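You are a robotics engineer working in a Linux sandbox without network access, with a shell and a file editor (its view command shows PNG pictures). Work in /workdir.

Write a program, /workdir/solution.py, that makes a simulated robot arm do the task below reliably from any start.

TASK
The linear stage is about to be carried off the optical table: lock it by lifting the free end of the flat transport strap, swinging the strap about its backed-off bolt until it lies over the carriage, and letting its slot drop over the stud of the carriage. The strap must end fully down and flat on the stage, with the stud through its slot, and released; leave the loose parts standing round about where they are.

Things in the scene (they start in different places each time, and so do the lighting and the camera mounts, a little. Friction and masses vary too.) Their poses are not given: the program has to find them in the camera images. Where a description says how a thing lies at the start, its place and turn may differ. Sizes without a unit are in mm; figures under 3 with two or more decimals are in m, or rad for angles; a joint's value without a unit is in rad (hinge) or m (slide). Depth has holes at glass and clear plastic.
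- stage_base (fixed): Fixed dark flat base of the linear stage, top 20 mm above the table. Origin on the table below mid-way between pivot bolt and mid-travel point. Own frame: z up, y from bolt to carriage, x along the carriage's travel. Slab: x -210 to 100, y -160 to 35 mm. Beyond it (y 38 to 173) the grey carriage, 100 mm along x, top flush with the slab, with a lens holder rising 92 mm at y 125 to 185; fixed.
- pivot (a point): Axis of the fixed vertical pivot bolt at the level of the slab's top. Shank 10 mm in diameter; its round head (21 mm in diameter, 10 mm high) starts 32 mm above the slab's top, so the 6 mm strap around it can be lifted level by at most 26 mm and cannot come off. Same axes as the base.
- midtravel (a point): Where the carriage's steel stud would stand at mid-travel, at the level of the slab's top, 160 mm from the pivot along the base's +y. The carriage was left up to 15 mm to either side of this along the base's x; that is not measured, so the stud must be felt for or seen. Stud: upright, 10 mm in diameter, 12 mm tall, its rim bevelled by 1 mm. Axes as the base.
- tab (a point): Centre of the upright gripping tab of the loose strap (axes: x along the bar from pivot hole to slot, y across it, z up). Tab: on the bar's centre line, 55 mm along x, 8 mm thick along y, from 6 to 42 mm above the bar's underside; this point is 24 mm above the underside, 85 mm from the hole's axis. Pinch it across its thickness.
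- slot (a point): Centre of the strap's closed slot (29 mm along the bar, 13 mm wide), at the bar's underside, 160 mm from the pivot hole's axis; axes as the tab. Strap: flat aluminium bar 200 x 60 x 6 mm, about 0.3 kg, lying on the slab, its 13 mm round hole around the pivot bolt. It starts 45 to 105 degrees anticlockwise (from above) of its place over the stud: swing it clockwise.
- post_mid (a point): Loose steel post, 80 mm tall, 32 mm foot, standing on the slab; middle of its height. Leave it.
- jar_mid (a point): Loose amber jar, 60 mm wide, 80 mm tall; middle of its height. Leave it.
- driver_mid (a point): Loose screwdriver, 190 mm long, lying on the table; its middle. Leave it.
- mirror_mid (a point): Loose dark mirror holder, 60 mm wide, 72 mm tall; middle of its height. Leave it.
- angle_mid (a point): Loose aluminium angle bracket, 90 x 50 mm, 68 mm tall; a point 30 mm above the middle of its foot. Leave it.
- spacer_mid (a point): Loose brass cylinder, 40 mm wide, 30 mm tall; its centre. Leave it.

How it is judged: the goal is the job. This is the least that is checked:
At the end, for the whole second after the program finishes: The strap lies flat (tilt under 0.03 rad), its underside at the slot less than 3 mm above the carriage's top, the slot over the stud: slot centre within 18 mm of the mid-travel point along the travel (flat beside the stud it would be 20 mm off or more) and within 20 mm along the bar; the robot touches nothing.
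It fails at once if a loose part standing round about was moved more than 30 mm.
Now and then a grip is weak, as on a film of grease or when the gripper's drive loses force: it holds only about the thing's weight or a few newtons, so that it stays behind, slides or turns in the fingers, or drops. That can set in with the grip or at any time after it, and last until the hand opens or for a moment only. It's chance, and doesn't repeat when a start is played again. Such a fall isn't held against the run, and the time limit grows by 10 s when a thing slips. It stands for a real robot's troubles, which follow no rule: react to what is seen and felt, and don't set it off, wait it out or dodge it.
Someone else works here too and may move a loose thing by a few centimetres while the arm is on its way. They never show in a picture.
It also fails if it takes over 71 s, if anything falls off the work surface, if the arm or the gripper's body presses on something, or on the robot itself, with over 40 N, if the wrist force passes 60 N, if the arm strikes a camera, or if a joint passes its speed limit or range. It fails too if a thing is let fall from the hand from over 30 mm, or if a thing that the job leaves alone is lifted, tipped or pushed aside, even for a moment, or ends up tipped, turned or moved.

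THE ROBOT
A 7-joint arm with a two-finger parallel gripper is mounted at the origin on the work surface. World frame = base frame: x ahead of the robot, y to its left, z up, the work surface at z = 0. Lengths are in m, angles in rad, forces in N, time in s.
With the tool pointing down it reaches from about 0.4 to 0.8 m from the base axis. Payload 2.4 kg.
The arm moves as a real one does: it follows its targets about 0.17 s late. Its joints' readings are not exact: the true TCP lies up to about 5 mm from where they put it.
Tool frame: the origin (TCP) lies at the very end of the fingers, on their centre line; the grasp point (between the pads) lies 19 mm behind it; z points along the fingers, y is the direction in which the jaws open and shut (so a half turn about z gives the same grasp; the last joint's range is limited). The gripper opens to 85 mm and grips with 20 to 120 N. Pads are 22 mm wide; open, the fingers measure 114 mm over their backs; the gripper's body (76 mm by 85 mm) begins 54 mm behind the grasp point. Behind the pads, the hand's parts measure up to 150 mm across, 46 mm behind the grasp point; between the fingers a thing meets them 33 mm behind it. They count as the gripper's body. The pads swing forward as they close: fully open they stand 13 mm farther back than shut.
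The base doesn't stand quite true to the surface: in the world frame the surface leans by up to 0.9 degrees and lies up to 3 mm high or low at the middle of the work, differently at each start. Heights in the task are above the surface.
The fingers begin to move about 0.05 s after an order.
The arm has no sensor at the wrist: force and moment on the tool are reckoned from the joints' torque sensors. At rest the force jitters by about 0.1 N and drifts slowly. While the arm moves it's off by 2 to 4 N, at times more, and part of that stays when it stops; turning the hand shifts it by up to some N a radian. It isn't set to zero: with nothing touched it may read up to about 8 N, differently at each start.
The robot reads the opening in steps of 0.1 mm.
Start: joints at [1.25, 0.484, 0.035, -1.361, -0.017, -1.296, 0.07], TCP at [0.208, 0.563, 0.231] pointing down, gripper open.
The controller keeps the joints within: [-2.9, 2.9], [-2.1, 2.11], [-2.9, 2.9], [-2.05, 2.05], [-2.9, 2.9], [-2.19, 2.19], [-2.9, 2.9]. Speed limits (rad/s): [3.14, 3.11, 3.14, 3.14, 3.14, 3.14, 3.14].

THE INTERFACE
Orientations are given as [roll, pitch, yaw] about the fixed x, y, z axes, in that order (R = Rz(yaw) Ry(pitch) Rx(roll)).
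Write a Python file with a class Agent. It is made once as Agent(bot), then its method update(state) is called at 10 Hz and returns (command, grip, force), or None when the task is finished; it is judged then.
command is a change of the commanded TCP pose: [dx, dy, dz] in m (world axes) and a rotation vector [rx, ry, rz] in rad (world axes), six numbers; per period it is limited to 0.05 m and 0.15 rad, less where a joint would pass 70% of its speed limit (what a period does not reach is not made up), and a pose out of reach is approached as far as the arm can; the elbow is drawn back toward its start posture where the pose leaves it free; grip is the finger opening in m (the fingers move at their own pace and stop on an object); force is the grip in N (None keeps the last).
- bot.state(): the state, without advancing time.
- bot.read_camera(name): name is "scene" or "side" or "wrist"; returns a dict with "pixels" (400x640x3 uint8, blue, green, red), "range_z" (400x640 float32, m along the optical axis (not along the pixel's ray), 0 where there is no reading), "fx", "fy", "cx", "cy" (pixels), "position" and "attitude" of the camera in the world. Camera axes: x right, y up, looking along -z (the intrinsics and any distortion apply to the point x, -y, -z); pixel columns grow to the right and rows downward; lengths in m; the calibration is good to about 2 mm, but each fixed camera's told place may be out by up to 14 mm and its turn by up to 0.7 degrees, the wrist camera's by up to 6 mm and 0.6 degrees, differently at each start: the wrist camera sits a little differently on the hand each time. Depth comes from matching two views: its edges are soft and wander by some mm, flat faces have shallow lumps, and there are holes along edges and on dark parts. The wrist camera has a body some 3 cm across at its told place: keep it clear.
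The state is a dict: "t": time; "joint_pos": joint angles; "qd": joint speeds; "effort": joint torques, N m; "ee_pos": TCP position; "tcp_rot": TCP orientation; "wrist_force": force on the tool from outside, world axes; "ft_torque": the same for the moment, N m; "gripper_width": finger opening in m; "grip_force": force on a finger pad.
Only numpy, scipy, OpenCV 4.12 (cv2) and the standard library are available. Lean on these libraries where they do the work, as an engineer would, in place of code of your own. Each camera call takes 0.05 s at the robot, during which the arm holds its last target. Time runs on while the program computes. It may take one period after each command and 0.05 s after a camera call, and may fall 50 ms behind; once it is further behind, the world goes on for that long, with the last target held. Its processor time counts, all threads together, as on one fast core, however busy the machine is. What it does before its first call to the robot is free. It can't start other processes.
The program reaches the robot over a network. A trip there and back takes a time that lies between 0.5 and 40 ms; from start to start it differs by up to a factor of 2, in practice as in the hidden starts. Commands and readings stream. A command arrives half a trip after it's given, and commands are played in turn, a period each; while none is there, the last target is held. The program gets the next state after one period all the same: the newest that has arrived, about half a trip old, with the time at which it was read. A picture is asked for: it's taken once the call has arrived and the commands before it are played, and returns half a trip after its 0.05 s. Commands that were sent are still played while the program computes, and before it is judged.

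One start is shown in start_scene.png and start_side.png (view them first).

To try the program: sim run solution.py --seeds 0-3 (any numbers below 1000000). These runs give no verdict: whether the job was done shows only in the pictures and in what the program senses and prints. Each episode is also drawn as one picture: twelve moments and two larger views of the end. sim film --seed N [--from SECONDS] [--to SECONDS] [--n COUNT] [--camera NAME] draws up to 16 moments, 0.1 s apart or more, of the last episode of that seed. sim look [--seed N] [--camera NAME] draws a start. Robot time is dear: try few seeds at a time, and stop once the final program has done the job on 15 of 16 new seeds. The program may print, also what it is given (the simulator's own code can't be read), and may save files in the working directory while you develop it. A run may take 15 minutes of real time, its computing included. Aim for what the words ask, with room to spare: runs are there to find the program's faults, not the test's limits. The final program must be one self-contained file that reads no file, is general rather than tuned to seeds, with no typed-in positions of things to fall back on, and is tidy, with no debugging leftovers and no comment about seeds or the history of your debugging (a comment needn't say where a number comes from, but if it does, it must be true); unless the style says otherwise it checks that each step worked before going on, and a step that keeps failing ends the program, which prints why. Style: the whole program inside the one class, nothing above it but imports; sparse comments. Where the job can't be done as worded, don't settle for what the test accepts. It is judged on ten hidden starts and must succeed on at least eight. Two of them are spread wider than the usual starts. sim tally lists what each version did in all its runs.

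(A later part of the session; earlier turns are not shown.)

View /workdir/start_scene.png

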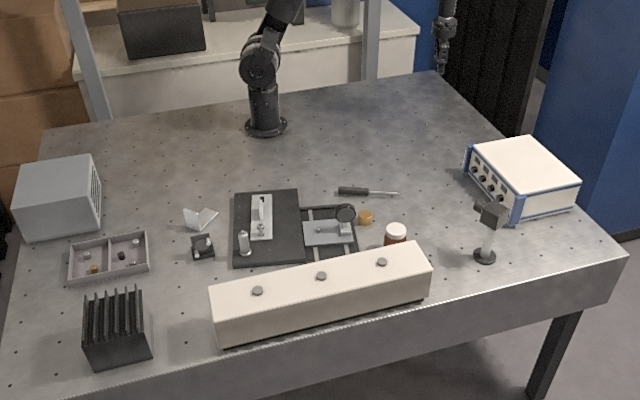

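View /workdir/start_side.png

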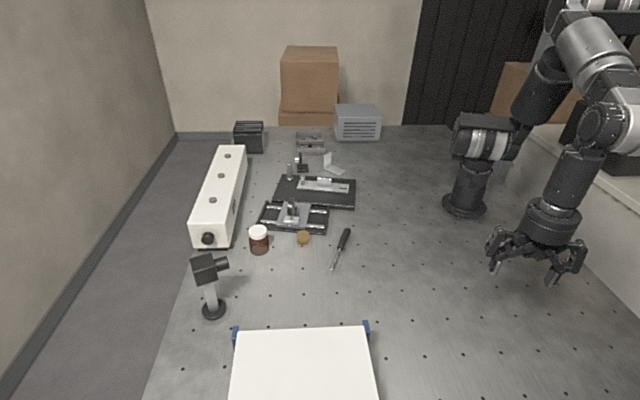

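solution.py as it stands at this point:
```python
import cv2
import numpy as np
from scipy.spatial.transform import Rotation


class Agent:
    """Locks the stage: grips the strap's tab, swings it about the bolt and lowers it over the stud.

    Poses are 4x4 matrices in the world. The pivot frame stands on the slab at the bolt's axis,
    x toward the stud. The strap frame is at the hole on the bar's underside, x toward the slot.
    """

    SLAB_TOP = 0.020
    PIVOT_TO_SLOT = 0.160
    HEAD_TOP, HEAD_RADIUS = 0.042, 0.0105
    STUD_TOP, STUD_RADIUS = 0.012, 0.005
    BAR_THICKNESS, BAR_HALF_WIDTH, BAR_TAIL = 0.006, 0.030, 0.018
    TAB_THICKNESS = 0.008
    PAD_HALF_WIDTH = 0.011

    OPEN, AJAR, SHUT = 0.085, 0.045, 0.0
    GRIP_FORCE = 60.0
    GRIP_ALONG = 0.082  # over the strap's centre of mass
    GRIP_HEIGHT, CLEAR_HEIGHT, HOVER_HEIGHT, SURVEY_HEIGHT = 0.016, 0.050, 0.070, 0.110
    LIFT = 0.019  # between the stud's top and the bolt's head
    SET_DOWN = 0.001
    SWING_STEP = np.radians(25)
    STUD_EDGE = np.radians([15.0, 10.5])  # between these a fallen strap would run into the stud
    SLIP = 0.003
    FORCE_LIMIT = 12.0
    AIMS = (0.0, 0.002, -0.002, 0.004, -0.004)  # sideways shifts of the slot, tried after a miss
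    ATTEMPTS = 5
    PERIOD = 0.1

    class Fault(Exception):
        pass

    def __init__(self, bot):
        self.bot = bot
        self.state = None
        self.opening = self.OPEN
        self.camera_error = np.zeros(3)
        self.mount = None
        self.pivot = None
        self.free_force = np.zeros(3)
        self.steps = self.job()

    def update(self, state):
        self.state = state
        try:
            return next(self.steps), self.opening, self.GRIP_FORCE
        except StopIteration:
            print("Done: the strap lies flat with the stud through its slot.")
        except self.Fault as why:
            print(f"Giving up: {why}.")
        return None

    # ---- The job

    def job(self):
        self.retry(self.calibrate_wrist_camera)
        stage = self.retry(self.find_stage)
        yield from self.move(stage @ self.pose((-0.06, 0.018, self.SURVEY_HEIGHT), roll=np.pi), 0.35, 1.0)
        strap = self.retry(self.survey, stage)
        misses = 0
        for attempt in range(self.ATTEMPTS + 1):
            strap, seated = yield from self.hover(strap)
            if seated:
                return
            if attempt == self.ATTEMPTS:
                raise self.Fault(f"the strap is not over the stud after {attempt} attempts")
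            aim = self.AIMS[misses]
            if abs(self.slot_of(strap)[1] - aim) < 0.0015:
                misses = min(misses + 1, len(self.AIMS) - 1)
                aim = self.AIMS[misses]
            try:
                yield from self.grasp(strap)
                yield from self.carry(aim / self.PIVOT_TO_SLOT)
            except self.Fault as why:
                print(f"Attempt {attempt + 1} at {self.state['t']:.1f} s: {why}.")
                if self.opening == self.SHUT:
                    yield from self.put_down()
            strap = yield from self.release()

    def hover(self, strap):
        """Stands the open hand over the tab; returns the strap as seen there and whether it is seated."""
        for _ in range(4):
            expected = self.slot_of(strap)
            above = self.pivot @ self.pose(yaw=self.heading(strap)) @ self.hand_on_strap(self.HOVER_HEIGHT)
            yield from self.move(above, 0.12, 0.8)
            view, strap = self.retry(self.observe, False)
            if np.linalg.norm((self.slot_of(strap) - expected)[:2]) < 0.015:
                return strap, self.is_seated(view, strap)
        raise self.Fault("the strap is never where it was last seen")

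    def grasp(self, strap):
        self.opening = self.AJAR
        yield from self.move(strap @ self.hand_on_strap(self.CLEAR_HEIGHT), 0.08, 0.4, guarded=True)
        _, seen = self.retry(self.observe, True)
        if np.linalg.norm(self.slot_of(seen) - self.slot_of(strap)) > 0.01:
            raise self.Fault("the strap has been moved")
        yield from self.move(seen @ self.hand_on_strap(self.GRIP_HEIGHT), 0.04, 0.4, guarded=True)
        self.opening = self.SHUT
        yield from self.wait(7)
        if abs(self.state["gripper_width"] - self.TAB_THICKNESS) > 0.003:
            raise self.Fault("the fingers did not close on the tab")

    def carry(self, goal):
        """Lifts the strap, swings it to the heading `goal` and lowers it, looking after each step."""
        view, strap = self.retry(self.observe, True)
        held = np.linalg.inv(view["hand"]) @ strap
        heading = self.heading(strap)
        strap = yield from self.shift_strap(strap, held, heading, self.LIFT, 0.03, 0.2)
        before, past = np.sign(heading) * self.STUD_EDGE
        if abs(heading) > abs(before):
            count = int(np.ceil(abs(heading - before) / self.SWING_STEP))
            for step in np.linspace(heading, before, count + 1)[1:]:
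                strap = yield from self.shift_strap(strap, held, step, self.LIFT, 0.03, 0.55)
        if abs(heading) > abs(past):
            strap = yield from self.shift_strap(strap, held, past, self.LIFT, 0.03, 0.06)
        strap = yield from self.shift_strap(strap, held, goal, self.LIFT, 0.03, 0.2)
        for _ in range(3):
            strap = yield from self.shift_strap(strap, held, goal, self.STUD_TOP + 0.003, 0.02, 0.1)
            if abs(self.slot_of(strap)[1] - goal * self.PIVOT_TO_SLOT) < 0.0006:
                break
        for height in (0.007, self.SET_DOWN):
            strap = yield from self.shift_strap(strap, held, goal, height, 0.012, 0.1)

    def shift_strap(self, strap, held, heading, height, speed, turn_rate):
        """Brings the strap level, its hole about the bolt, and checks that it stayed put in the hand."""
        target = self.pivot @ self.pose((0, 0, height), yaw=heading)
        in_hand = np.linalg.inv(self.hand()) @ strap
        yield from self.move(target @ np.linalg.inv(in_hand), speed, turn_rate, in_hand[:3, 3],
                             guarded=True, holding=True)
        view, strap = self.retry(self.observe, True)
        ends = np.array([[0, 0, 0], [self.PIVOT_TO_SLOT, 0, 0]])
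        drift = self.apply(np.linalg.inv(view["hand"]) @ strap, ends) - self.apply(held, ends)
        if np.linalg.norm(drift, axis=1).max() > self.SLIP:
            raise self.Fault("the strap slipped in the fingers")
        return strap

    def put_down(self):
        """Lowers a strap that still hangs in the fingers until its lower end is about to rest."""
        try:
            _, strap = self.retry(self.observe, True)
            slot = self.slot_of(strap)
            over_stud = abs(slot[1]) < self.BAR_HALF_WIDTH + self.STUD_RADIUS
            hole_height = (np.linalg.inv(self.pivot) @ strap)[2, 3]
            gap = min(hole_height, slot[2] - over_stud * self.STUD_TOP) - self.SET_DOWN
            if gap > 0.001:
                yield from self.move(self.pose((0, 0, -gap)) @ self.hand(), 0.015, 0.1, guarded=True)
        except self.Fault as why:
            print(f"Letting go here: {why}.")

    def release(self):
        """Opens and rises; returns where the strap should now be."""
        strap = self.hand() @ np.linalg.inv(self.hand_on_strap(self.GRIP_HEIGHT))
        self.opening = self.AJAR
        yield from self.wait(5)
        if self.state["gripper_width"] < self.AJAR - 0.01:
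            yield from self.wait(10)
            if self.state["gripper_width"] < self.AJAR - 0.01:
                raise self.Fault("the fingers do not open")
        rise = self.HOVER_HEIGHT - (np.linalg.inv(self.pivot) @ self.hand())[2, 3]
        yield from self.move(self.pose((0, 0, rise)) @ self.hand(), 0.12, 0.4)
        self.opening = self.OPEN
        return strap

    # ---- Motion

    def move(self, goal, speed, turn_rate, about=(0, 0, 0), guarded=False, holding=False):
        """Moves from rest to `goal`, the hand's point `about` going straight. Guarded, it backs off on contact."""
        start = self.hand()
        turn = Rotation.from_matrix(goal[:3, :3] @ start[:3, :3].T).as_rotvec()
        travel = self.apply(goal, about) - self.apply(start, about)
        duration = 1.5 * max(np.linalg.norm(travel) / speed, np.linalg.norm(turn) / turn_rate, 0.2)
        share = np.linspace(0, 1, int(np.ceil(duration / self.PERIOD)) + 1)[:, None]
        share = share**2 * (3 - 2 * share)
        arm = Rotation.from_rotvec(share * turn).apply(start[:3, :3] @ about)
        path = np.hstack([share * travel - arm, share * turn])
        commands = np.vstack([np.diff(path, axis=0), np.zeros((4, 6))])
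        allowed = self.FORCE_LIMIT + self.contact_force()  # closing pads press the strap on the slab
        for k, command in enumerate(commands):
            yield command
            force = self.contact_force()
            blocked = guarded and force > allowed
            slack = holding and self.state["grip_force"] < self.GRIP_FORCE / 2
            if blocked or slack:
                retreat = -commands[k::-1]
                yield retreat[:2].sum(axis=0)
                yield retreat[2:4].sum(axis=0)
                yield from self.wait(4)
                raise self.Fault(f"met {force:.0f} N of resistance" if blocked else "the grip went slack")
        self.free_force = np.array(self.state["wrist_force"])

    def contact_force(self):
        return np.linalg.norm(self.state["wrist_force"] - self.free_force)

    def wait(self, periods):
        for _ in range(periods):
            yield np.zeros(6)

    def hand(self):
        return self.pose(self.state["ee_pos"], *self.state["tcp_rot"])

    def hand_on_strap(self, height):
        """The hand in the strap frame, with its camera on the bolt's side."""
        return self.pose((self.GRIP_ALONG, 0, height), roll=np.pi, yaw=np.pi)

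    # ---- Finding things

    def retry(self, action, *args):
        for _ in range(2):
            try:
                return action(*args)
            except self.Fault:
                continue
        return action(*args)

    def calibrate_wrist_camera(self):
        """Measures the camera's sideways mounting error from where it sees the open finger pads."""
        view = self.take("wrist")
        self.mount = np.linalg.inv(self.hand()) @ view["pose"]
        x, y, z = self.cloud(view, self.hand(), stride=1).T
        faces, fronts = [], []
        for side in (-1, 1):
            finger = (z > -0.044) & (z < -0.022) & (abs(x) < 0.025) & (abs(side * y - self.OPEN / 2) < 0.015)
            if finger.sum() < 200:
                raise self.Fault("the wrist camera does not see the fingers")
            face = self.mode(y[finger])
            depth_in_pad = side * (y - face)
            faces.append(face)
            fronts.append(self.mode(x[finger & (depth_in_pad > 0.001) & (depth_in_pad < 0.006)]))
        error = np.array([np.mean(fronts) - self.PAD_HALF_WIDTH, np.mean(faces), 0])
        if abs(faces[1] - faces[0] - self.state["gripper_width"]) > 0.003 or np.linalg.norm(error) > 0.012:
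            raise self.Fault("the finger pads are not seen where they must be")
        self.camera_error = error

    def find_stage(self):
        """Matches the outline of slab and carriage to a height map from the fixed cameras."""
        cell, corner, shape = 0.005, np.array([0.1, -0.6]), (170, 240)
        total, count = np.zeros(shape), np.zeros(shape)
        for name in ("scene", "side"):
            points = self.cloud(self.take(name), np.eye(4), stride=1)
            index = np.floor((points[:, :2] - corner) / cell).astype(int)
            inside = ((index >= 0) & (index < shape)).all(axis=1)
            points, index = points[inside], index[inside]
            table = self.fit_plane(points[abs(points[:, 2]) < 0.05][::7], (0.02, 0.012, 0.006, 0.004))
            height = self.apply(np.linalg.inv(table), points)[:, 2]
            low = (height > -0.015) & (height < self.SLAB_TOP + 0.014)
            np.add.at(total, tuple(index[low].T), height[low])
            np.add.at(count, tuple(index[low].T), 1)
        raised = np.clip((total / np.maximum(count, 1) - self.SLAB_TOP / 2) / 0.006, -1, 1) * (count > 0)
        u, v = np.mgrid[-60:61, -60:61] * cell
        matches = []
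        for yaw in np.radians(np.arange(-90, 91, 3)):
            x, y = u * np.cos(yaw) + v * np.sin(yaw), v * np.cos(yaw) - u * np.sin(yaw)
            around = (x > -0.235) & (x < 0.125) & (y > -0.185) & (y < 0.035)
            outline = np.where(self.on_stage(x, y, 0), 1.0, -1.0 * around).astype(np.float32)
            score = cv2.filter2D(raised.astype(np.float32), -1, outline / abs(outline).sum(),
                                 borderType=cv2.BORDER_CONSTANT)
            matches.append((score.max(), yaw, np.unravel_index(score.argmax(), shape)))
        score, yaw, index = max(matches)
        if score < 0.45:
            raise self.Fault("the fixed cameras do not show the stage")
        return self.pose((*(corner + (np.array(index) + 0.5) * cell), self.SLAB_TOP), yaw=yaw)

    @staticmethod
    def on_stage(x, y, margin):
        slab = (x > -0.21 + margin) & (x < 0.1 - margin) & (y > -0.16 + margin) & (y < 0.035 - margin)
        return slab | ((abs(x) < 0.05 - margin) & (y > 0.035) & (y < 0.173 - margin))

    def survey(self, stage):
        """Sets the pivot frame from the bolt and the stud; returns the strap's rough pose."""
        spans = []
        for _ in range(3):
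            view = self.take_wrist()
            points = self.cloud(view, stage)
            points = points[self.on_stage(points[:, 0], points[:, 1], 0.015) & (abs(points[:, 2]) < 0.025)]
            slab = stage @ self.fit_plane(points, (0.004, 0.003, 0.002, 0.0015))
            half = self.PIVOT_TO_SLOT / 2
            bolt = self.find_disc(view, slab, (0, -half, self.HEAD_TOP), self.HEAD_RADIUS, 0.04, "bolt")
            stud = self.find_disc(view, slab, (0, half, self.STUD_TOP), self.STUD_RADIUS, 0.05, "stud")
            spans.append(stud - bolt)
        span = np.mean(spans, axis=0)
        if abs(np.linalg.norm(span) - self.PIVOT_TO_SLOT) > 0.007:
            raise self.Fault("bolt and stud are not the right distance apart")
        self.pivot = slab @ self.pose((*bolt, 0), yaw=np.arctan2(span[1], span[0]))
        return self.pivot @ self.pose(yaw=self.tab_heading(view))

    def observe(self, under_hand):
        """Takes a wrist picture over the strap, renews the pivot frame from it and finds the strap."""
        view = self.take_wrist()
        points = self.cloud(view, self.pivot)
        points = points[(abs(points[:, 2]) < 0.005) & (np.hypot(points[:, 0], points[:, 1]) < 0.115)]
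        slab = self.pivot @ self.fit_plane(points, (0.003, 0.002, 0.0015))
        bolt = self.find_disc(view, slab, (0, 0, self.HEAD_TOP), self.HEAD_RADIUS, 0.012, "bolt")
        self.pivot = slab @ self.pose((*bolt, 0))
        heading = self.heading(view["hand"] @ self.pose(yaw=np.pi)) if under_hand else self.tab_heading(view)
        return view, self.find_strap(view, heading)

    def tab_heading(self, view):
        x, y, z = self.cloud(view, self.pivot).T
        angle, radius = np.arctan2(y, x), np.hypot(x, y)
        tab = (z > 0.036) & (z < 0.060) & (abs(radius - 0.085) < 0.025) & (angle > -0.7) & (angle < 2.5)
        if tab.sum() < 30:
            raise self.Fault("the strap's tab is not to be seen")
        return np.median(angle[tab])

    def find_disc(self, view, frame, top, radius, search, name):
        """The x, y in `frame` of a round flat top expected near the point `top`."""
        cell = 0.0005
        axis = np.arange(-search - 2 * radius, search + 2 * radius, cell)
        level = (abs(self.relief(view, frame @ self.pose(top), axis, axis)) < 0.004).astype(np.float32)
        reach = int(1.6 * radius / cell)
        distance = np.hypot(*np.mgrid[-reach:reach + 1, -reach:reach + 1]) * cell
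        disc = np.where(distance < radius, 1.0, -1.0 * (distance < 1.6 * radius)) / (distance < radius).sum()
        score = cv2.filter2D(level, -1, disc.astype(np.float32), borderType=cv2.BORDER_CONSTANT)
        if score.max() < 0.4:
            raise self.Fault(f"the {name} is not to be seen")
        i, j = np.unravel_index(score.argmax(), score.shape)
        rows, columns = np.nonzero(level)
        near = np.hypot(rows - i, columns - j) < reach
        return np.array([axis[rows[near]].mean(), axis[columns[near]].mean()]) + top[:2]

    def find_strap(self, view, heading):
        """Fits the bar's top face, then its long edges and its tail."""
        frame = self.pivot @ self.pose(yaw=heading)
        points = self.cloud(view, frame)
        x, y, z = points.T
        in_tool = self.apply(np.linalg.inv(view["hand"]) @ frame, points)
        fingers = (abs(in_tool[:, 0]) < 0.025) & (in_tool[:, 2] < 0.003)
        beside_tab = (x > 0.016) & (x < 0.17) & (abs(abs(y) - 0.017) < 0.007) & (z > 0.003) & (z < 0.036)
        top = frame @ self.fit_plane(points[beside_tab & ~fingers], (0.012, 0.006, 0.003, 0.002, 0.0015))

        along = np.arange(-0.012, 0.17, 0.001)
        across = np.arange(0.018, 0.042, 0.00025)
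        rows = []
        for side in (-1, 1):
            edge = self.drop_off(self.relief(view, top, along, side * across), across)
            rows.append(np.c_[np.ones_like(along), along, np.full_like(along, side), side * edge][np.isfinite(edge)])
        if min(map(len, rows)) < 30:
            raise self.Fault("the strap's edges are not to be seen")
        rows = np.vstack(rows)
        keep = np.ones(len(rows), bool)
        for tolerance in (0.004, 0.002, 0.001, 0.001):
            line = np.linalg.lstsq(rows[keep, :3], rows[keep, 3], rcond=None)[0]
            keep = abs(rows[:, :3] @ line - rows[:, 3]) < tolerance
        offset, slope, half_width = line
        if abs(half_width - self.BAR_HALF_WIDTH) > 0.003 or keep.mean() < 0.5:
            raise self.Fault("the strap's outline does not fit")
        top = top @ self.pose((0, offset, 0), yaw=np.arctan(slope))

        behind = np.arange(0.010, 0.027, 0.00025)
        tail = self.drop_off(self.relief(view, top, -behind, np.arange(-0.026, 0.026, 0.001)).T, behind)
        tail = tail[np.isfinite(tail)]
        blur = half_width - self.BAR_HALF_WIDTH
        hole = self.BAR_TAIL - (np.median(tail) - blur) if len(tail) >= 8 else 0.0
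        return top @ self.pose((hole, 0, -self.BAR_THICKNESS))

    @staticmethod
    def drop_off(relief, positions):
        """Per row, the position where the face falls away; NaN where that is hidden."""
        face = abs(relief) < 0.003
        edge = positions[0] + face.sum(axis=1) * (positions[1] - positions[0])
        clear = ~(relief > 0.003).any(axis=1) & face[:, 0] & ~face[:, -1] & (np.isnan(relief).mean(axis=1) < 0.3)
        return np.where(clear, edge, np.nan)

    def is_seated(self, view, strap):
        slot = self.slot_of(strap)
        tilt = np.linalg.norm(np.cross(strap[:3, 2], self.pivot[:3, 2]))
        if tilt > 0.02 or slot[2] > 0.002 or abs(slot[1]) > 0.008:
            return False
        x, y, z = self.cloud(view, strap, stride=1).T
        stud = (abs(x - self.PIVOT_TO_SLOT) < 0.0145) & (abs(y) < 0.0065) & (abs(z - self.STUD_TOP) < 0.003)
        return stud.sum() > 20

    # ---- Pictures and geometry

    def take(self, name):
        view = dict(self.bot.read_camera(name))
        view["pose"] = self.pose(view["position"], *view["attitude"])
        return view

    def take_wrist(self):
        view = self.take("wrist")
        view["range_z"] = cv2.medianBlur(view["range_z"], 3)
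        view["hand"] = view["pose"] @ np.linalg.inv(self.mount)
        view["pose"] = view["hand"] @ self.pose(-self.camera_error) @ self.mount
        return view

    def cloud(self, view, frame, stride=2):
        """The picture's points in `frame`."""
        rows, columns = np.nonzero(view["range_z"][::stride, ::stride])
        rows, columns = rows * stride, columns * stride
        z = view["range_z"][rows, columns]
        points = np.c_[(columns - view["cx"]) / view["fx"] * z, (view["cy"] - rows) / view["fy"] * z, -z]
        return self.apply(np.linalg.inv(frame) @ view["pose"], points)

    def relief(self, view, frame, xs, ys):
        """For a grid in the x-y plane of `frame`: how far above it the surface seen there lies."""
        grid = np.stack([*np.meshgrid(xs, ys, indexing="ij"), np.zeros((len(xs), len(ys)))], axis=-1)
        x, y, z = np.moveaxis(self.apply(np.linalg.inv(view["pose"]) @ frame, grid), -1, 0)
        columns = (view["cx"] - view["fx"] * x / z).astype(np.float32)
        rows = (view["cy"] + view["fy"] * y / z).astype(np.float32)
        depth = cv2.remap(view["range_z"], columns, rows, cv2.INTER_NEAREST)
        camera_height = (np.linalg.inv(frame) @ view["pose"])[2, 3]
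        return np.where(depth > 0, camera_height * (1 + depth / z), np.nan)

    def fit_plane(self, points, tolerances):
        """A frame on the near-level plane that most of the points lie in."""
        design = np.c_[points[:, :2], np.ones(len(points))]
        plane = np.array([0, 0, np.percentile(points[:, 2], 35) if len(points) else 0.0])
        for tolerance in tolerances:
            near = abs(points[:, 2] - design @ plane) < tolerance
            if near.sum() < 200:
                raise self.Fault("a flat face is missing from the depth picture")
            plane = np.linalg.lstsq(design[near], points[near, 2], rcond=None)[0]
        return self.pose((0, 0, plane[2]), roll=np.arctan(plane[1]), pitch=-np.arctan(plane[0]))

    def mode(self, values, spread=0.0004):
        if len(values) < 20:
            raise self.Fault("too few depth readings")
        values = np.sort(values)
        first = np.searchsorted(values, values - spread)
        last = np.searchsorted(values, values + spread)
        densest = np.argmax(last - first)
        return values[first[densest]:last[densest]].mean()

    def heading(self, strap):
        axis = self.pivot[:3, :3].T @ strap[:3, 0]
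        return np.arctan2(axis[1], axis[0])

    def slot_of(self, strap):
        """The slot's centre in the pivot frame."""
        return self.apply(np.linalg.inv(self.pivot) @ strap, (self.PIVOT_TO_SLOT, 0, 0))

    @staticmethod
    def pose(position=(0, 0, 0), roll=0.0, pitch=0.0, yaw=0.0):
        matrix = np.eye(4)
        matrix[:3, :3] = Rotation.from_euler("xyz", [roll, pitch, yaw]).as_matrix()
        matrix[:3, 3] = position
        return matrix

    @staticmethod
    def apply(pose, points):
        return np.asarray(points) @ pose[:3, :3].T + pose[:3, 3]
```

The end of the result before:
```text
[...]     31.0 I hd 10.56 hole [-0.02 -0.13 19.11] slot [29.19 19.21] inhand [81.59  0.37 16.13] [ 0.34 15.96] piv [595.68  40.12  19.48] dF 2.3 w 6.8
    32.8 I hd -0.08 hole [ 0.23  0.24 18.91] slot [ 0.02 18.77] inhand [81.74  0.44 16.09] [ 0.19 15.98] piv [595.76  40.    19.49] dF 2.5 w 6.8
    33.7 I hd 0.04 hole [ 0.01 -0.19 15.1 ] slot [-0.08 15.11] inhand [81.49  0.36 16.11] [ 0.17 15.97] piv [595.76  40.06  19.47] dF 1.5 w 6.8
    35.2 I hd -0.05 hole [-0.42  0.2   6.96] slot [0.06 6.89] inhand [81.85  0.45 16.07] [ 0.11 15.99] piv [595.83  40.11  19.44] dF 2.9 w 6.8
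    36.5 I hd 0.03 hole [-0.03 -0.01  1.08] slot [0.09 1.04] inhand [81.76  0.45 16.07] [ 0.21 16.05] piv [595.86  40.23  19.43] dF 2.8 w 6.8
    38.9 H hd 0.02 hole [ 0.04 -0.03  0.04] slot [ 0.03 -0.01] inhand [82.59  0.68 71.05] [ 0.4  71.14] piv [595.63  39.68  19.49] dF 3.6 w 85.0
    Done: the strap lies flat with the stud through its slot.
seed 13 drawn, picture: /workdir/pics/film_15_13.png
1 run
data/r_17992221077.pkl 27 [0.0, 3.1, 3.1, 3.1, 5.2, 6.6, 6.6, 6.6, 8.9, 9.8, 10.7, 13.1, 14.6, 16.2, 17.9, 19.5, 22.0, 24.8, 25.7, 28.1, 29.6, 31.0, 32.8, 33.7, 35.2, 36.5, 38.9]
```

```bash
cd /workdir; cat > off2.py <<'E'
import pickle,glob,numpy as np,re
src=open('solution.py').read()
src=src.replace("        if score < 0.45:","        LOG('stage',score)\n        if score < 0.45:")
src=src.replace("            if finger.sum() < 200:","            LOG('finger',finger.sum())\n            if finger.sum() < 200:")
src=src.replace("        if abs(faces[1] - faces[0]","        LOG('gap',(faces[1]-faces[0]-self.state['gripper_width'])*1e3);LOG('frontdiff',(fronts[0]-fronts[1])*1e3)\n        if abs(faces[1] - faces[0]")
src=src.replace("        if score.max() < 0.4:","        LOG(name,score.max())\n        if score.max() < 0.4:")
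src=src.replace("        if abs(half_width -","        LOG('hw',half_width*1e3);LOG('keep',keep.mean());LOG('rows',len(rows))\n        if abs(half_width -")
src=src.replace("        return stud.sum() > 20","        LOG('studpx',stud.sum())\n        return stud.sum() > 20")
src=src.replace("        blur =","        LOG('tail',len(tail))\n        blur =")
src=src.replace("        if abs(np.linalg.norm(span)","        LOG('span',np.linalg.norm(span)*1e3)\n        if abs(np.linalg.norm(span)")
L={}
def LOG(k,v): L.setdefault(k,[]).append(v)
exec(src)
class Bot:
    def read_camera(s,n): return s.q.pop(0)[2]
for f in sorted(glob.glob('data/r_*')):
    d=pickle.load(open(f,'rb')); b=Bot(); b.q=list(d['rec']); A=Agent(b); A.state=b.q[0][1]
    A.calibrate_wrist_camera(); st=A.find_stage(); A.survey(st)
    while b.q:
        A.state=b.q[0][1]; A.pivot=b.q[0][3]; h=A.state['gripper_width']>.07
        try:
            v,s=A.observe(not h)
            if h: A.is_seated(v,s)
        except A.Fault as e: print(f,e)
for k,v in L.items(): print(k,len(v),np.percentile(v,[0,5,50,100]).round(2))
E
python3 off2.py; sed -n 1,185p solution.py; awk 'length>120' solution.py
```

```text
data/r_17992221077.pkl the strap's outline does not fit
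data/r_17992221077.pkl the strap's outline does not fit
data/r_17992221077.pkl the strap's outline does not fit
finger 22 [1254.   1259.35 1764.5  2274.  ]
gap 11 [-0.15 -0.15  0.03  0.26]
frontdiff 11 [-0.22 -0.16  0.21  0.49]
stage 11 [0.79 0.81 0.87 0.88]
bolt 206 [0.75 0.76 0.78 0.83]
stud 33 [0.82 0.84 0.89 0.94]
span 11 [157.67 157.75 158.06 158.54]
hw 173 [29.22 29.68 30.   30.19]
keep 173 [0.16 0.98 1.   1.  ]
rows 173 [139. 197. 218. 366.]
tail 170 [31. 32. 37. 44.]
studpx 9 [116.  120.4 134.  140. ]
import cv2
import numpy as np
from scipy.spatial.transform import Rotation


class Agent:
    """Locks the stage: grips the strap's tab, swings it about the bolt and lowers it over the stud.

    Poses are 4x4 matrices in the world. The pivot frame stands on the slab at the bolt's axis,
    x toward the stud. The strap frame is at the hole on the bar's underside, x toward the slot.
    """

    SLAB_TOP = 0.020
    PIVOT_TO_SLOT = 0.160
    HEAD_TOP, HEAD_RADIUS = 0.042, 0.0105
    STUD_TOP, STUD_RADIUS = 0.012, 0.005
    BAR_THICKNESS, BAR_HALF_WIDTH, BAR_TAIL = 0.006, 0.030, 0.018
    TAB_THICKNESS = 0.008
    PAD_HALF_WIDTH = 0.011

    OPEN, AJAR, SHUT = 0.085, 0.045, 0.0
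    GRIP_FORCE = 60.0
    GRIP_ALONG = 0.082  # over the strap's centre of mass
    GRIP_HEIGHT, CLEAR_HEIGHT, HOVER_HEIGHT, SURVEY_HEIGHT = 0.016, 0.050, 0.070, 0.110
    LIFT = 0.019  # between the stud's top and the bolt's head
    SET_DOWN = 0.001
    SWING_STEP = np.radians(25)
    STUD_EDGE = np.radians([15.0, 10.5])  # between these a fallen strap would run into the stud
    SLIP = 0.003
    FORCE_LIMIT = 12.0
    AIMS = (0.0, 0.002, -0.002, 0.004, -0.004)  # sideways shifts of the slot, tried after a miss
    ATTEMPTS = 5
    PERIOD = 0.1

    class Fault(Exception):
        pass

    def __init__(self, bot):
        self.bot = bot
        self.state = None
        self.opening = self.OPEN
        self.camera_error = np.zeros(3)
        self.mount = None
        self.pivot = None
        self.free_force = np.zeros(3)
        self.steps = self.job()

    def update(self, state):
        self.state = state
        try:
            return next(self.steps), self.opening, self.GRIP_FORCE
        except StopIteration:
            print("Done: the strap lies flat with the stud through its slot.")
        except self.Fault as why:
            print(f"Giving up: {why}.")
        return None

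    # ---- The job

    def job(self):
        self.retry(self.calibrate_wrist_camera)
        stage = self.retry(self.find_stage)
        yield from self.move(stage @ self.pose((-0.06, 0.018, self.SURVEY_HEIGHT), roll=np.pi), 0.35, 1.0)
        strap = self.retry(self.survey, stage)
        misses = 0
        for attempt in range(self.ATTEMPTS + 1):
            strap, seated = yield from self.hover(strap)
            if seated:
                return
            if attempt == self.ATTEMPTS:
                raise self.Fault(f"the strap is not over the stud after {attempt} attempts")
            aim = self.AIMS[misses]
            if abs(self.slot_of(strap)[1] - aim) < 0.0015:
                misses = min(misses + 1, len(self.AIMS) - 1)
                aim = self.AIMS[misses]
            try:
                yield from self.grasp(strap)
                yield from self.carry(aim / self.PIVOT_TO_SLOT)
            except self.Fault as why:
                print(f"Attempt {attempt + 1} at {self.state['t']:.1f} s: {why}.")
                if self.opening == self.SHUT:
                    yield from self.put_down()
            strap = yield from self.release()

    def hover(self, strap):
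        """Stands the open hand over the tab; returns the strap as seen there and whether it is seated."""
        for _ in range(4):
            expected = self.slot_of(strap)
            above = self.pivot @ self.pose(yaw=self.heading(strap)) @ self.hand_on_strap(self.HOVER_HEIGHT)
            yield from self.move(above, 0.12, 0.8)
            view, strap = self.retry(self.observe, False)
            if np.linalg.norm((self.slot_of(strap) - expected)[:2]) < 0.015:
                return strap, self.is_seated(view, strap)
        raise self.Fault("the strap is never where it was last seen")

    def grasp(self, strap):
        self.opening = self.AJAR
        yield from self.move(strap @ self.hand_on_strap(self.CLEAR_HEIGHT), 0.08, 0.4, guarded=True)
        _, seen = self.retry(self.observe, True)
        if np.linalg.norm(self.slot_of(seen) - self.slot_of(strap)) > 0.01:
            raise self.Fault("the strap has been moved")
        yield from self.move(seen @ self.hand_on_strap(self.GRIP_HEIGHT), 0.04, 0.4, guarded=True)
        self.opening = self.SHUT
        yield from self.wait(7)
        if abs(self.state["gripper_width"] - self.TAB_THICKNESS) > 0.003:
            raise self.Fault("the fingers did not close on the tab")

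    def carry(self, goal):
        """Lifts the strap, swings it to the heading `goal` and lowers it, looking after each step."""
        view, strap = self.retry(self.observe, True)
        held = np.linalg.inv(view["hand"]) @ strap
        heading = self.heading(strap)
        strap = yield from self.shift_strap(strap, held, heading, self.LIFT, 0.03, 0.2)
        before, past = np.sign(heading) * self.STUD_EDGE
        if abs(heading) > abs(before):
            count = int(np.ceil(abs(heading - before) / self.SWING_STEP))
            for step in np.linspace(heading, before, count + 1)[1:]:
                strap = yield from self.shift_strap(strap, held, step, self.LIFT, 0.03, 0.55)
        if abs(heading) > abs(past):
            strap = yield from self.shift_strap(strap, held, past, self.LIFT, 0.03, 0.06)
        strap = yield from self.shift_strap(strap, held, goal, self.LIFT, 0.03, 0.2)
        for _ in range(3):
            strap = yield from self.shift_strap(strap, held, goal, self.STUD_TOP + 0.003, 0.02, 0.1)
            if abs(self.slot_of(strap)[1] - goal * self.PIVOT_TO_SLOT) < 0.0006:
                break
        for height in (0.007, self.SET_DOWN):
            strap = yield from self.shift_strap(strap, held, goal, height, 0.012, 0.1)

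    def shift_strap(self, strap, held, heading, height, speed, turn_rate):
        """Brings the strap level, its hole about the bolt, and checks that it stayed put in the hand."""
        target = self.pivot @ self.pose((0, 0, height), yaw=heading)
        in_hand = np.linalg.inv(self.hand()) @ strap
        yield from self.move(target @ np.linalg.inv(in_hand), speed, turn_rate, in_hand[:3, 3],
                             guarded=True, holding=True)
        view, strap = self.retry(self.observe, True)
        ends = np.array([[0, 0, 0], [self.PIVOT_TO_SLOT, 0, 0]])
        drift = self.apply(np.linalg.inv(view["hand"]) @ strap, ends) - self.apply(held, ends)
        if np.linalg.norm(drift, axis=1).max() > self.SLIP:
            raise self.Fault("the strap slipped in the fingers")
        return strap

    def put_down(self):
        """Lowers a strap that still hangs in the fingers until its lower end is about to rest."""
        try:
            _, strap = self.retry(self.observe, True)
            slot = self.slot_of(strap)
            over_stud = abs(slot[1]) < self.BAR_HALF_WIDTH + self.STUD_RADIUS
            hole_height = (np.linalg.inv(self.pivot) @ strap)[2, 3]
            gap = min(hole_height, slot[2] - over_stud * self.STUD_TOP) - self.SET_DOWN
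            if gap > 0.001:
                yield from self.move(self.pose((0, 0, -gap)) @ self.hand(), 0.015, 0.1, guarded=True)
        except self.Fault as why:
            print(f"Letting go here: {why}.")

    def release(self):
        """Opens and rises; returns where the strap should now be."""
        strap = self.hand() @ np.linalg.inv(self.hand_on_strap(self.GRIP_HEIGHT))
        self.opening = self.AJAR
        yield from self.wait(5)
        if self.state["gripper_width"] < self.AJAR - 0.01:
            yield from self.wait(10)
            if self.state["gripper_width"] < self.AJAR - 0.01:
                raise self.Fault("the fingers do not open")
        rise = self.HOVER_HEIGHT - (np.linalg.inv(self.pivot) @ self.hand())[2, 3]
        yield from self.move(self.pose((0, 0, rise)) @ self.hand(), 0.12, 0.4)
        self.opening = self.OPEN
        return strap

    # ---- Motion

    def move(self, goal, speed, turn_rate, about=(0, 0, 0), guarded=False, holding=False):
        """Moves from rest to `goal`, the hand's point `about` going straight. Guarded, it backs off on contact."""
        start = self.hand()
        turn = Rotation.from_matrix(goal[:3, :3] @ start[:3, :3].T).as_rotvec()
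        travel = self.apply(goal, about) - self.apply(start, about)
        duration = 1.5 * max(np.linalg.norm(travel) / speed, np.linalg.norm(turn) / turn_rate, 0.2)
        share = np.linspace(0, 1, int(np.ceil(duration / self.PERIOD)) + 1)[:, None]
        share = share**2 * (3 - 2 * share)
        arm = Rotation.from_rotvec(share * turn).apply(start[:3, :3] @ about)
        path = np.hstack([share * travel - arm, share * turn])
        commands = np.vstack([np.diff(path, axis=0), np.zeros((4, 6))])
        allowed = self.FORCE_LIMIT + self.contact_force()  # closing pads press the strap on the slab
        for k, command in enumerate(commands):
            yield command
            force = self.contact_force()
```

```bash
cd /workdir; sim run solution.py --seeds 100-107
```

```text
seed 100: ran (25.43 s, 0.14 s of it while the program computed)
  peaks (forces smoothed over 0.04 s; joint_speed as a share of its limit): {'wrist_N': 2.86, 'joint_speed': 0.18}
  printed:
    Done: the strap lies flat with the stud through its slot.
seed 101: ran (27.07 s, 0.16 s of it while the program computed)
  peaks (forces smoothed over 0.04 s; joint_speed as a share of its limit): {'wrist_N': 3.62, 'joint_speed': 0.21}
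  printed:
    Done: the strap lies flat with the stud through its slot.
seed 102: ran (25.74 s, 0.13 s of it while the program computed)
  peaks (forces smoothed over 0.04 s; joint_speed as a share of its limit): {'wrist_N': 3.75, 'joint_speed': 0.19}
  printed:
    Done: the strap lies flat with the stud through its slot.
seed 103: ran (28.11 s, 0.14 s of it while the program computed)
  peaks (forces smoothed over 0.04 s; joint_speed as a share of its limit): {'wrist_N': 2.95, 'joint_speed': 0.2}
  printed:
    Done: the strap lies flat with the stud through its slot.
seed 104: ran (26.12 s, 0.11 s of it while the program computed)
  peaks (forces smoothed over 0.04 s; joint_speed as a share of its limit): {'wrist_N': 3.46, 'joint_speed': 0.18}
  printed:
    Done: the strap lies flat with the stud through its slot.
seed 105: ran (27.05 s, 0.13 s of it while the program computed)
  peaks (forces smoothed over 0.04 s; joint_speed as a share of its limit): {'wrist_N': 3.21, 'joint_speed': 0.18}
  printed:
    Done: the strap lies flat with the stud through its slot.
seed 106: ran (25.09 s, 0.14 s of it while the program computed)
  peaks (forces smoothed over 0.04 s; joint_speed as a share of its limit): {'wrist_N': 3.89, 'joint_speed': 0.19}
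  printed:
    Done: the strap lies flat with the stud through its slot.
seed 107: ran (24.98 s, 0.15 s of it while the program computed)
  peaks (forces smoothed over 0.04 s; joint_speed as a share of its limit): {'wrist_N': 4.21, 'joint_speed': 0.19}
  printed:
    Done: the strap lies flat with the stud through its slot.
seed 100 drawn, picture: /workdir/pics/film_23_100.png
seed 101 drawn, picture: /workdir/pics/film_23_101.png
seed 102 drawn, picture: /workdir/pics/film_23_102.png
seed 103 drawn, picture: /workdir/pics/film_23_103.png
seed 104 drawn, picture: /workdir/pics/film_23_104.png
seed 105 drawn, picture: /workdir/pics/film_23_105.png
seed 106 drawn, picture: /workdir/pics/film_23_106.png
seed 107 drawn, picture: /workdir/pics/film_23_107.png
8 run
```

```bash
cd /workdir; sim run solution.py --seeds 108-115; python3 - <<'E'
import cv2,glob,numpy as np
ims=[]
for s in range(100,116):
    im=cv2.imread(glob.glob('pics/film_*_%d.png'%s)[0]); w=im[675:,:600]
    w=cv2.resize(w,(440,330),interpolation=cv2.INTER_AREA); cv2.putText(w,str(s),(5,40),0,.7,(0,255,255),2); ims.append(w)
cv2.imwrite('pics/ends.png',np.vstack([np.hstack(ims[i:i+4]) for i in range(0,16,4)]))
ims=[]
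for s in range(100,116):
    im=cv2.imread(glob.glob('pics/film_*_%d.png'%s)[0])
    ims.append(cv2.resize(np.hstack([im[75:185,50:250],im[525:635,950:1150]]),None,fx=2,fy=2,interpolation=cv2.INTER_CUBIC))
cv2.imwrite('pics/ba.png',np.vstack([np.hstack(ims[i:i+2]) for i in range(0,16,2)]))
E
```

View /workdir/pics/ends.png

View /workdir/pics/ba.png

```text
seed 108: ran (26.37 s, 0.16 s of it while the program computed)
  peaks (forces smoothed over 0.04 s; joint_speed as a share of its limit): {'wrist_N': 3.92, 'joint_speed': 0.19}
  printed:
    Done: the strap lies flat with the stud through its slot.
seed 109: ran (26.13 s, 0.15 s of it while the program computed)
  peaks (forces smoothed over 0.04 s; joint_speed as a share of its limit): {'wrist_N': 2.83, 'joint_speed': 0.19}
  printed:
    Done: the strap lies flat with the stud through its slot.
seed 110: ran (24.19 s, 0.15 s of it while the program computed)
  peaks (forces smoothed over 0.04 s; joint_speed as a share of its limit): {'wrist_N': 3.05, 'joint_speed': 0.17}
  printed:
    Done: the strap lies flat with the stud through its slot.
seed 111: ran (28.09 s, 0.14 s of it while the program computed)
  peaks (forces smoothed over 0.04 s; joint_speed as a share of its limit): {'wrist_N': 2.75, 'joint_speed': 0.2}
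  printed:
    Done: the strap lies flat with the stud through its slot.
seed 112: ran (26.81 s, 0.12 s of it while the program computed)
  peaks (forces smoothed over 0.04 s; joint_speed as a share of its limit): {'wrist_N': 4.38, 'joint_speed': 0.19}
  printed:
    Done: the strap lies flat with the stud through its slot.
seed 113: ran (26.93 s, 0.14 s of it while the program computed)
  peaks (forces smoothed over 0.04 s; joint_speed as a share of its limit): {'wrist_N': 3.91, 'joint_speed': 0.2}
  printed:
    Done: the strap lies flat with the stud through its slot.
seed 114: ran (24.72 s, 0.17 s of it while the program computed)
  peaks (forces smoothed over 0.04 s; joint_speed as a share of its limit): {'wrist_N': 2.93, 'joint_speed': 0.2}
  printed:
    Done: the strap lies flat with the stud through its slot.
seed 115: ran (24.42 s, 0.17 s of it while the program computed)
  peaks (forces smoothed over 0.04 s; joint_speed as a share of its limit): {'wrist_N': 2.94, 'joint_speed': 0.19}
  printed:
    Done: the strap lies flat with the stud through its slot.
seed 108 drawn, picture: /workdir/pics/film_31_108.png
seed 109 drawn, picture: /workdir/pics/film_31_109.png
seed 110 drawn, picture: /workdir/pics/film_31_110.png
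seed 111 drawn, picture: /workdir/pics/film_31_111.png
seed 112 drawn, picture: /workdir/pics/film_31_112.png
seed 113 drawn, picture: /workdir/pics/film_31_113.png
seed 114 drawn, picture: /workdir/pics/film_31_114.png
seed 115 drawn, picture: /workdir/pics/film_31_115.png
8 run
```

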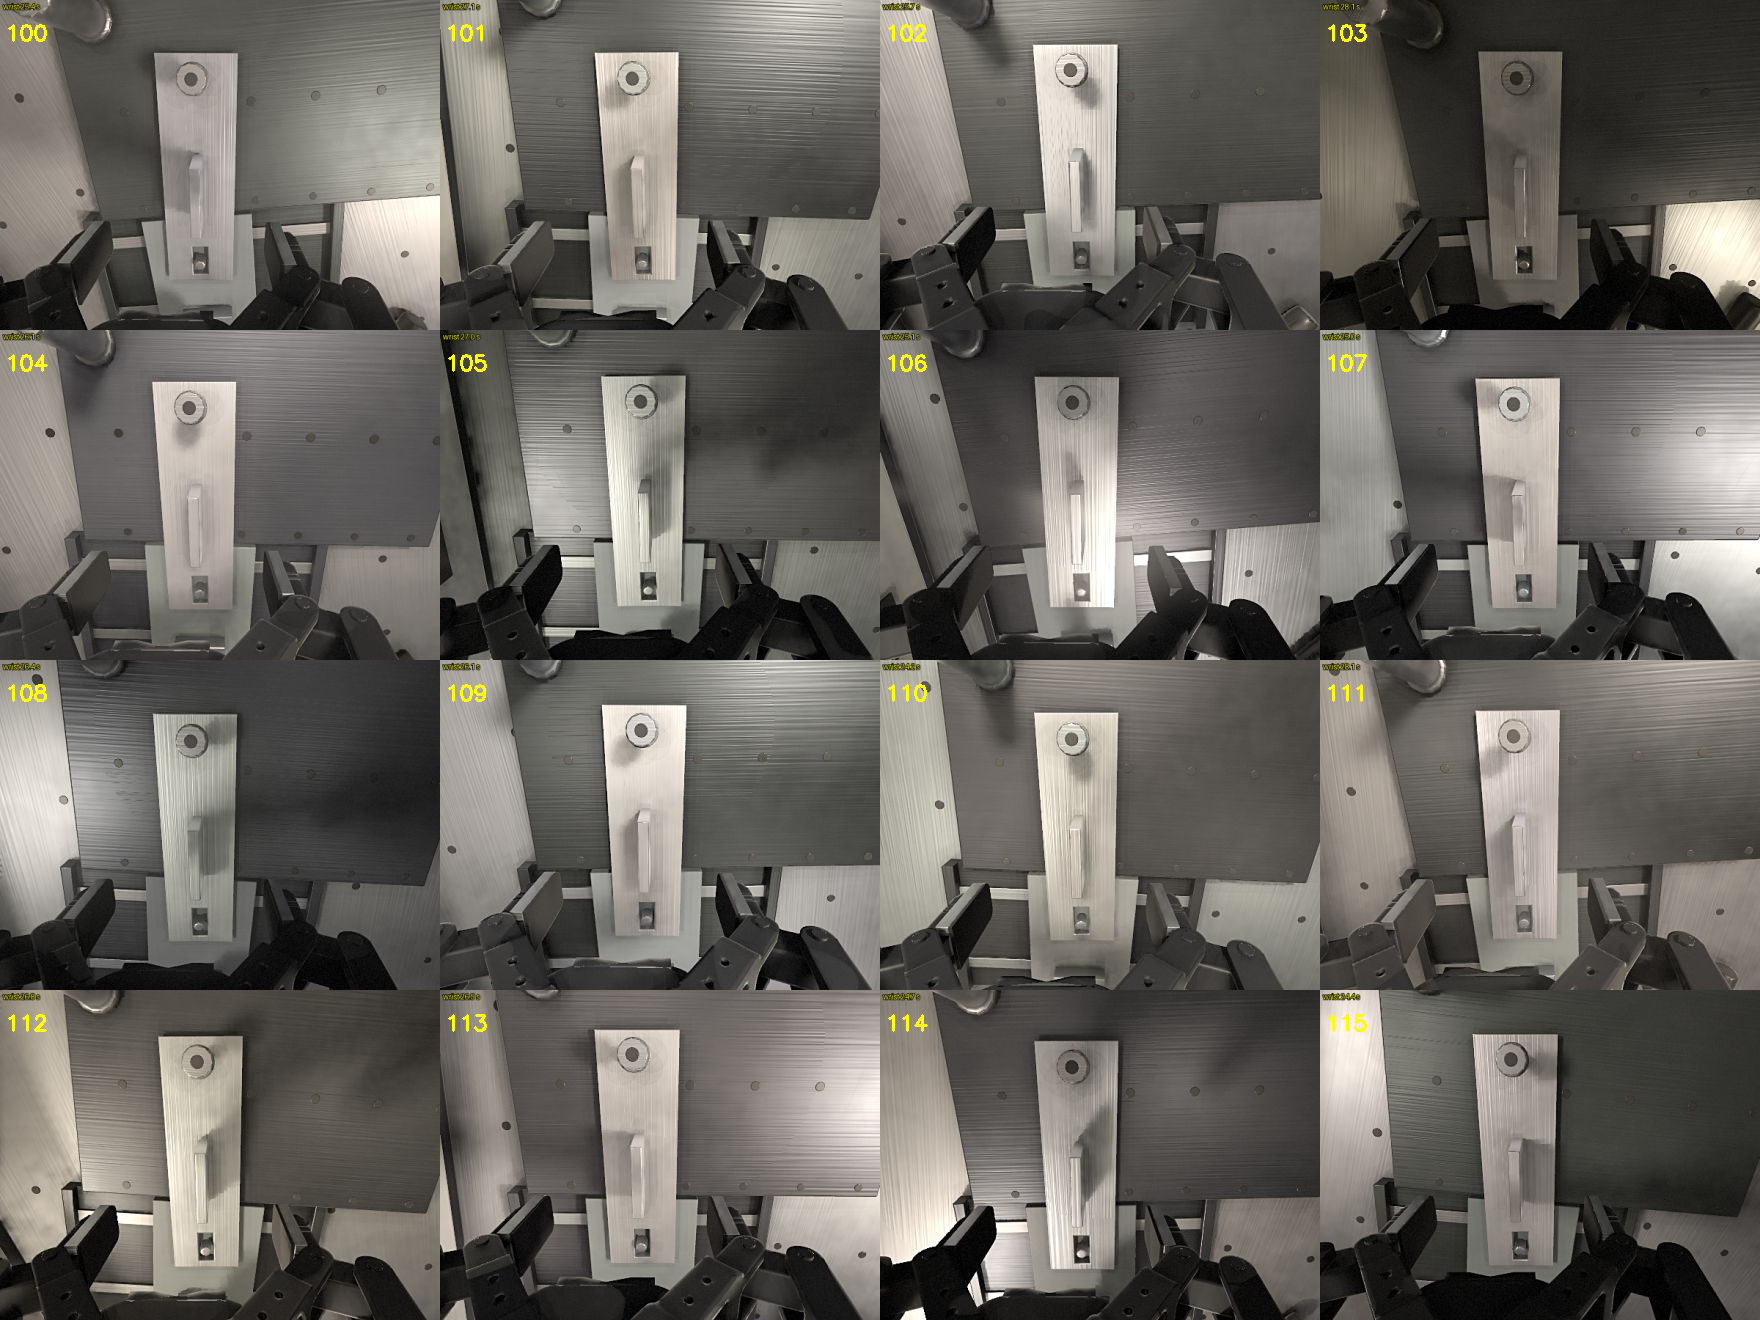

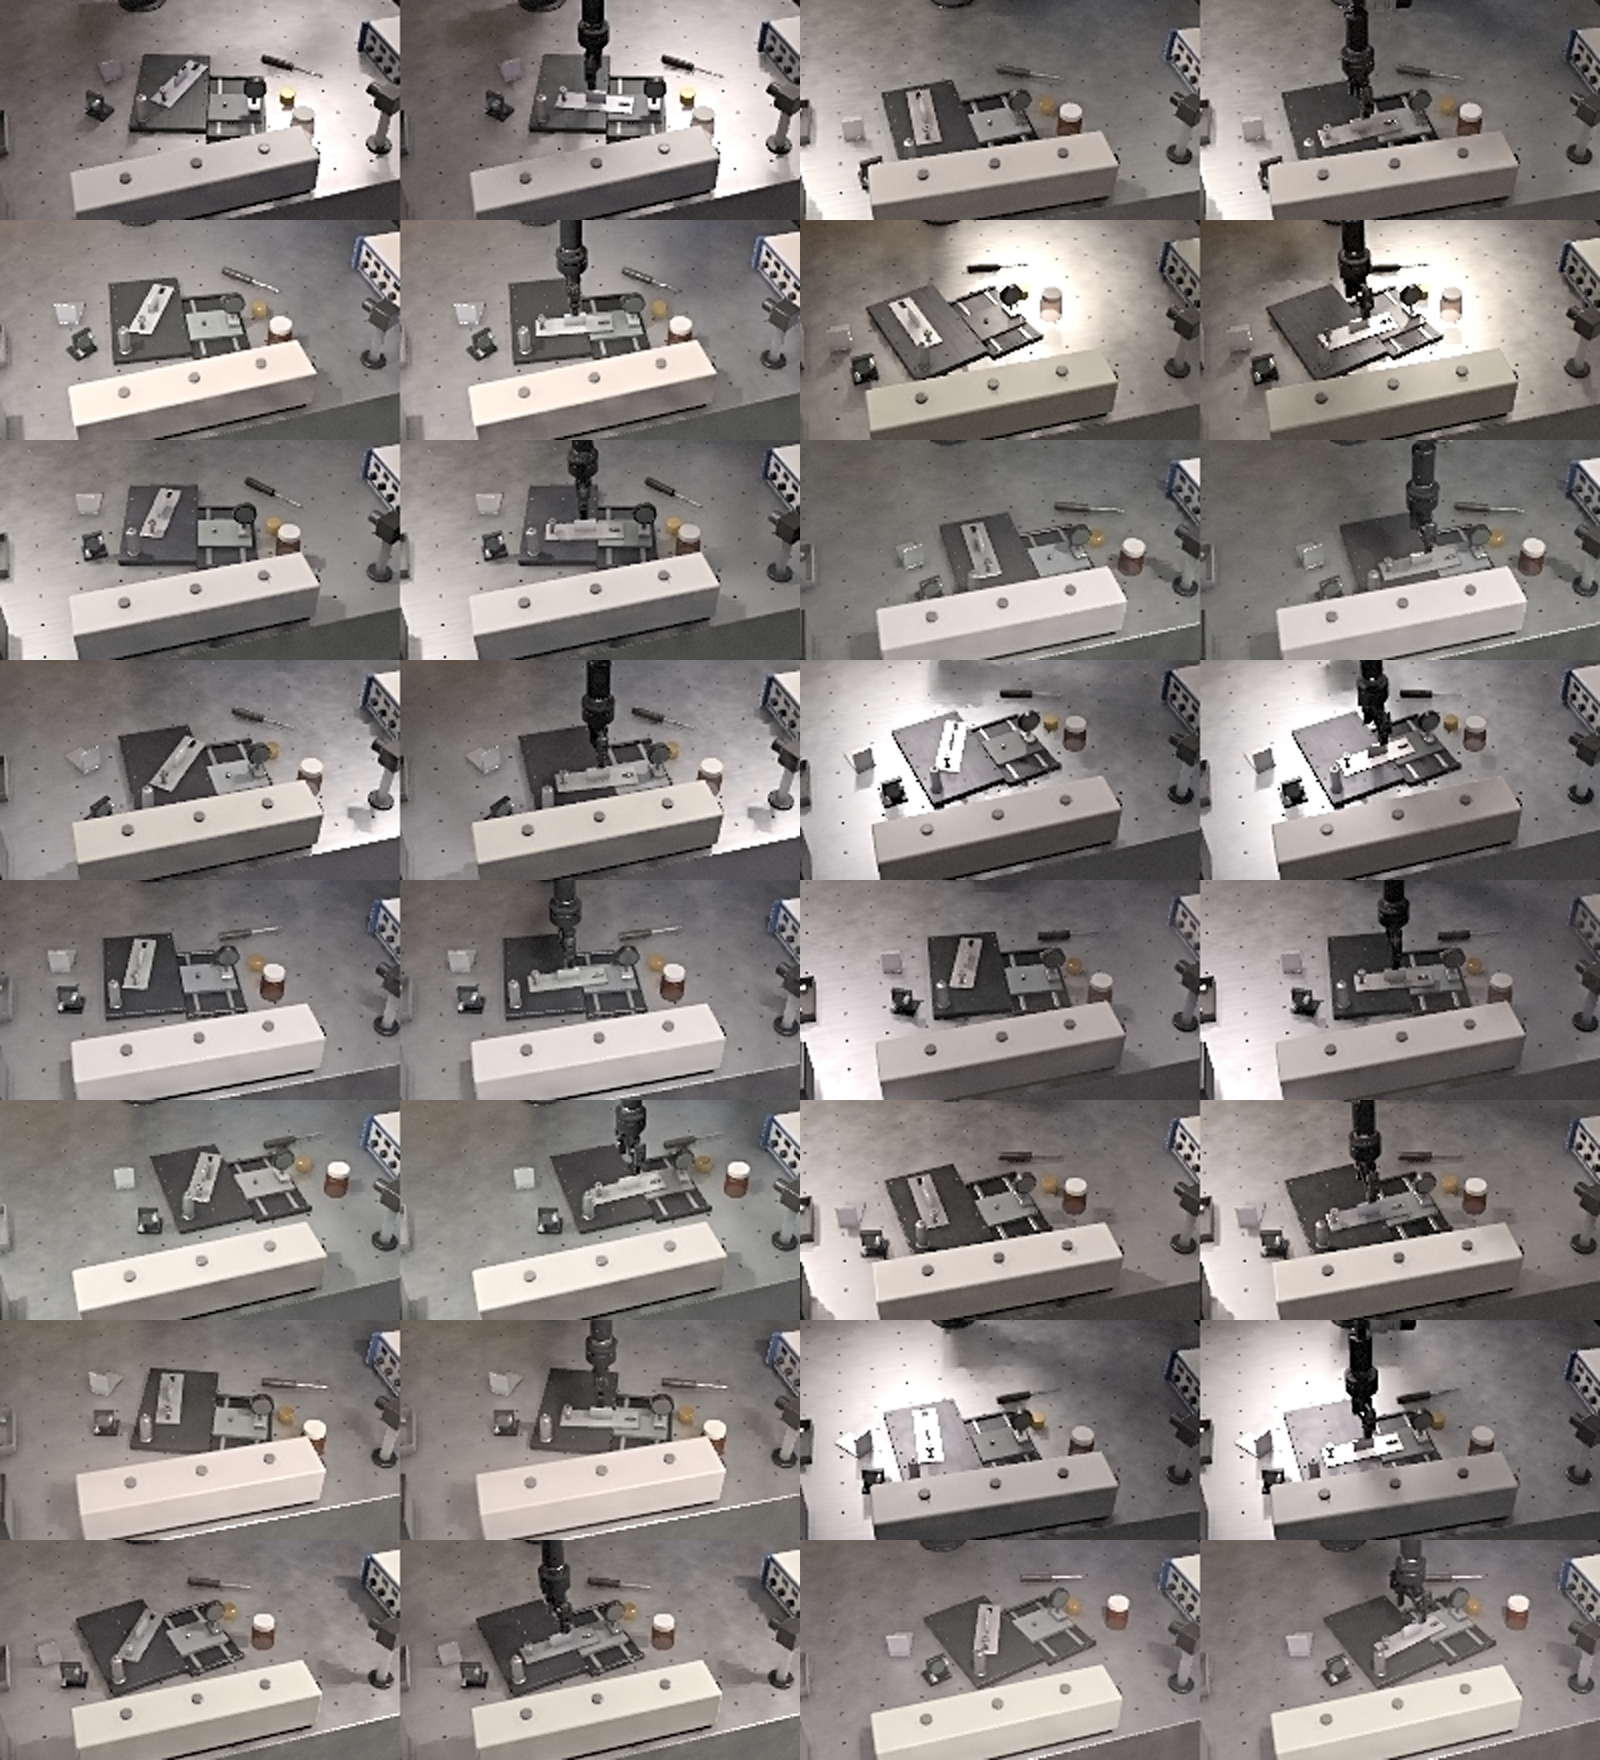

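```bash
cd /workdir; mkdir -p dev; mv probe*.py dbg*.py off*.py ana.py coarse.py viz.py show.py data dev/; rm -rf __pycache__; sim tally; ls
```

```text
version 1, probe0.py: 1 runs, on seeds 1; peak wrist force 0 N, highest fall 0 mm, largest shift of a thing to be left alone 0 mm
version 2, probe1.py: 3 runs, on seeds 1-3; peak wrist force 1 N, highest fall 0 mm, largest shift of a thing to be left alone 0 mm
version 3, dbg.py: 2 runs, on seeds 1-2; peak wrist force 4 N, highest fall 0 mm, largest shift of a thing to be left alone 0 mm
version 4, dbgA.py: 1 runs, on seeds 3; peak wrist force 12 N, highest fall 3 mm, largest shift of a thing to be left alone 0 mm
version 5, dbg.py: 6 runs, on seeds 10-15; peak wrist force 12 N, highest fall 0 mm, largest shift of a thing to be left alone 0 mm
version 6, dbgB.py: 1 runs, on seeds 12; peak wrist force 19 N, highest fall 7 mm, largest shift of a thing to be left alone 0 mm
version 7, dbgC.py: 1 runs, on seeds 13; peak wrist force 13 N, highest fall 5 mm, largest shift of a thing to be left alone 0 mm
version 8, solution.py as it stands: 16 runs, on seeds 100-115; peak wrist force 4 N, highest fall 0 mm, largest shift of a thing to be left alone 0 mm
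dev
pics
solution.py
start_scene.png
start_side.png
```

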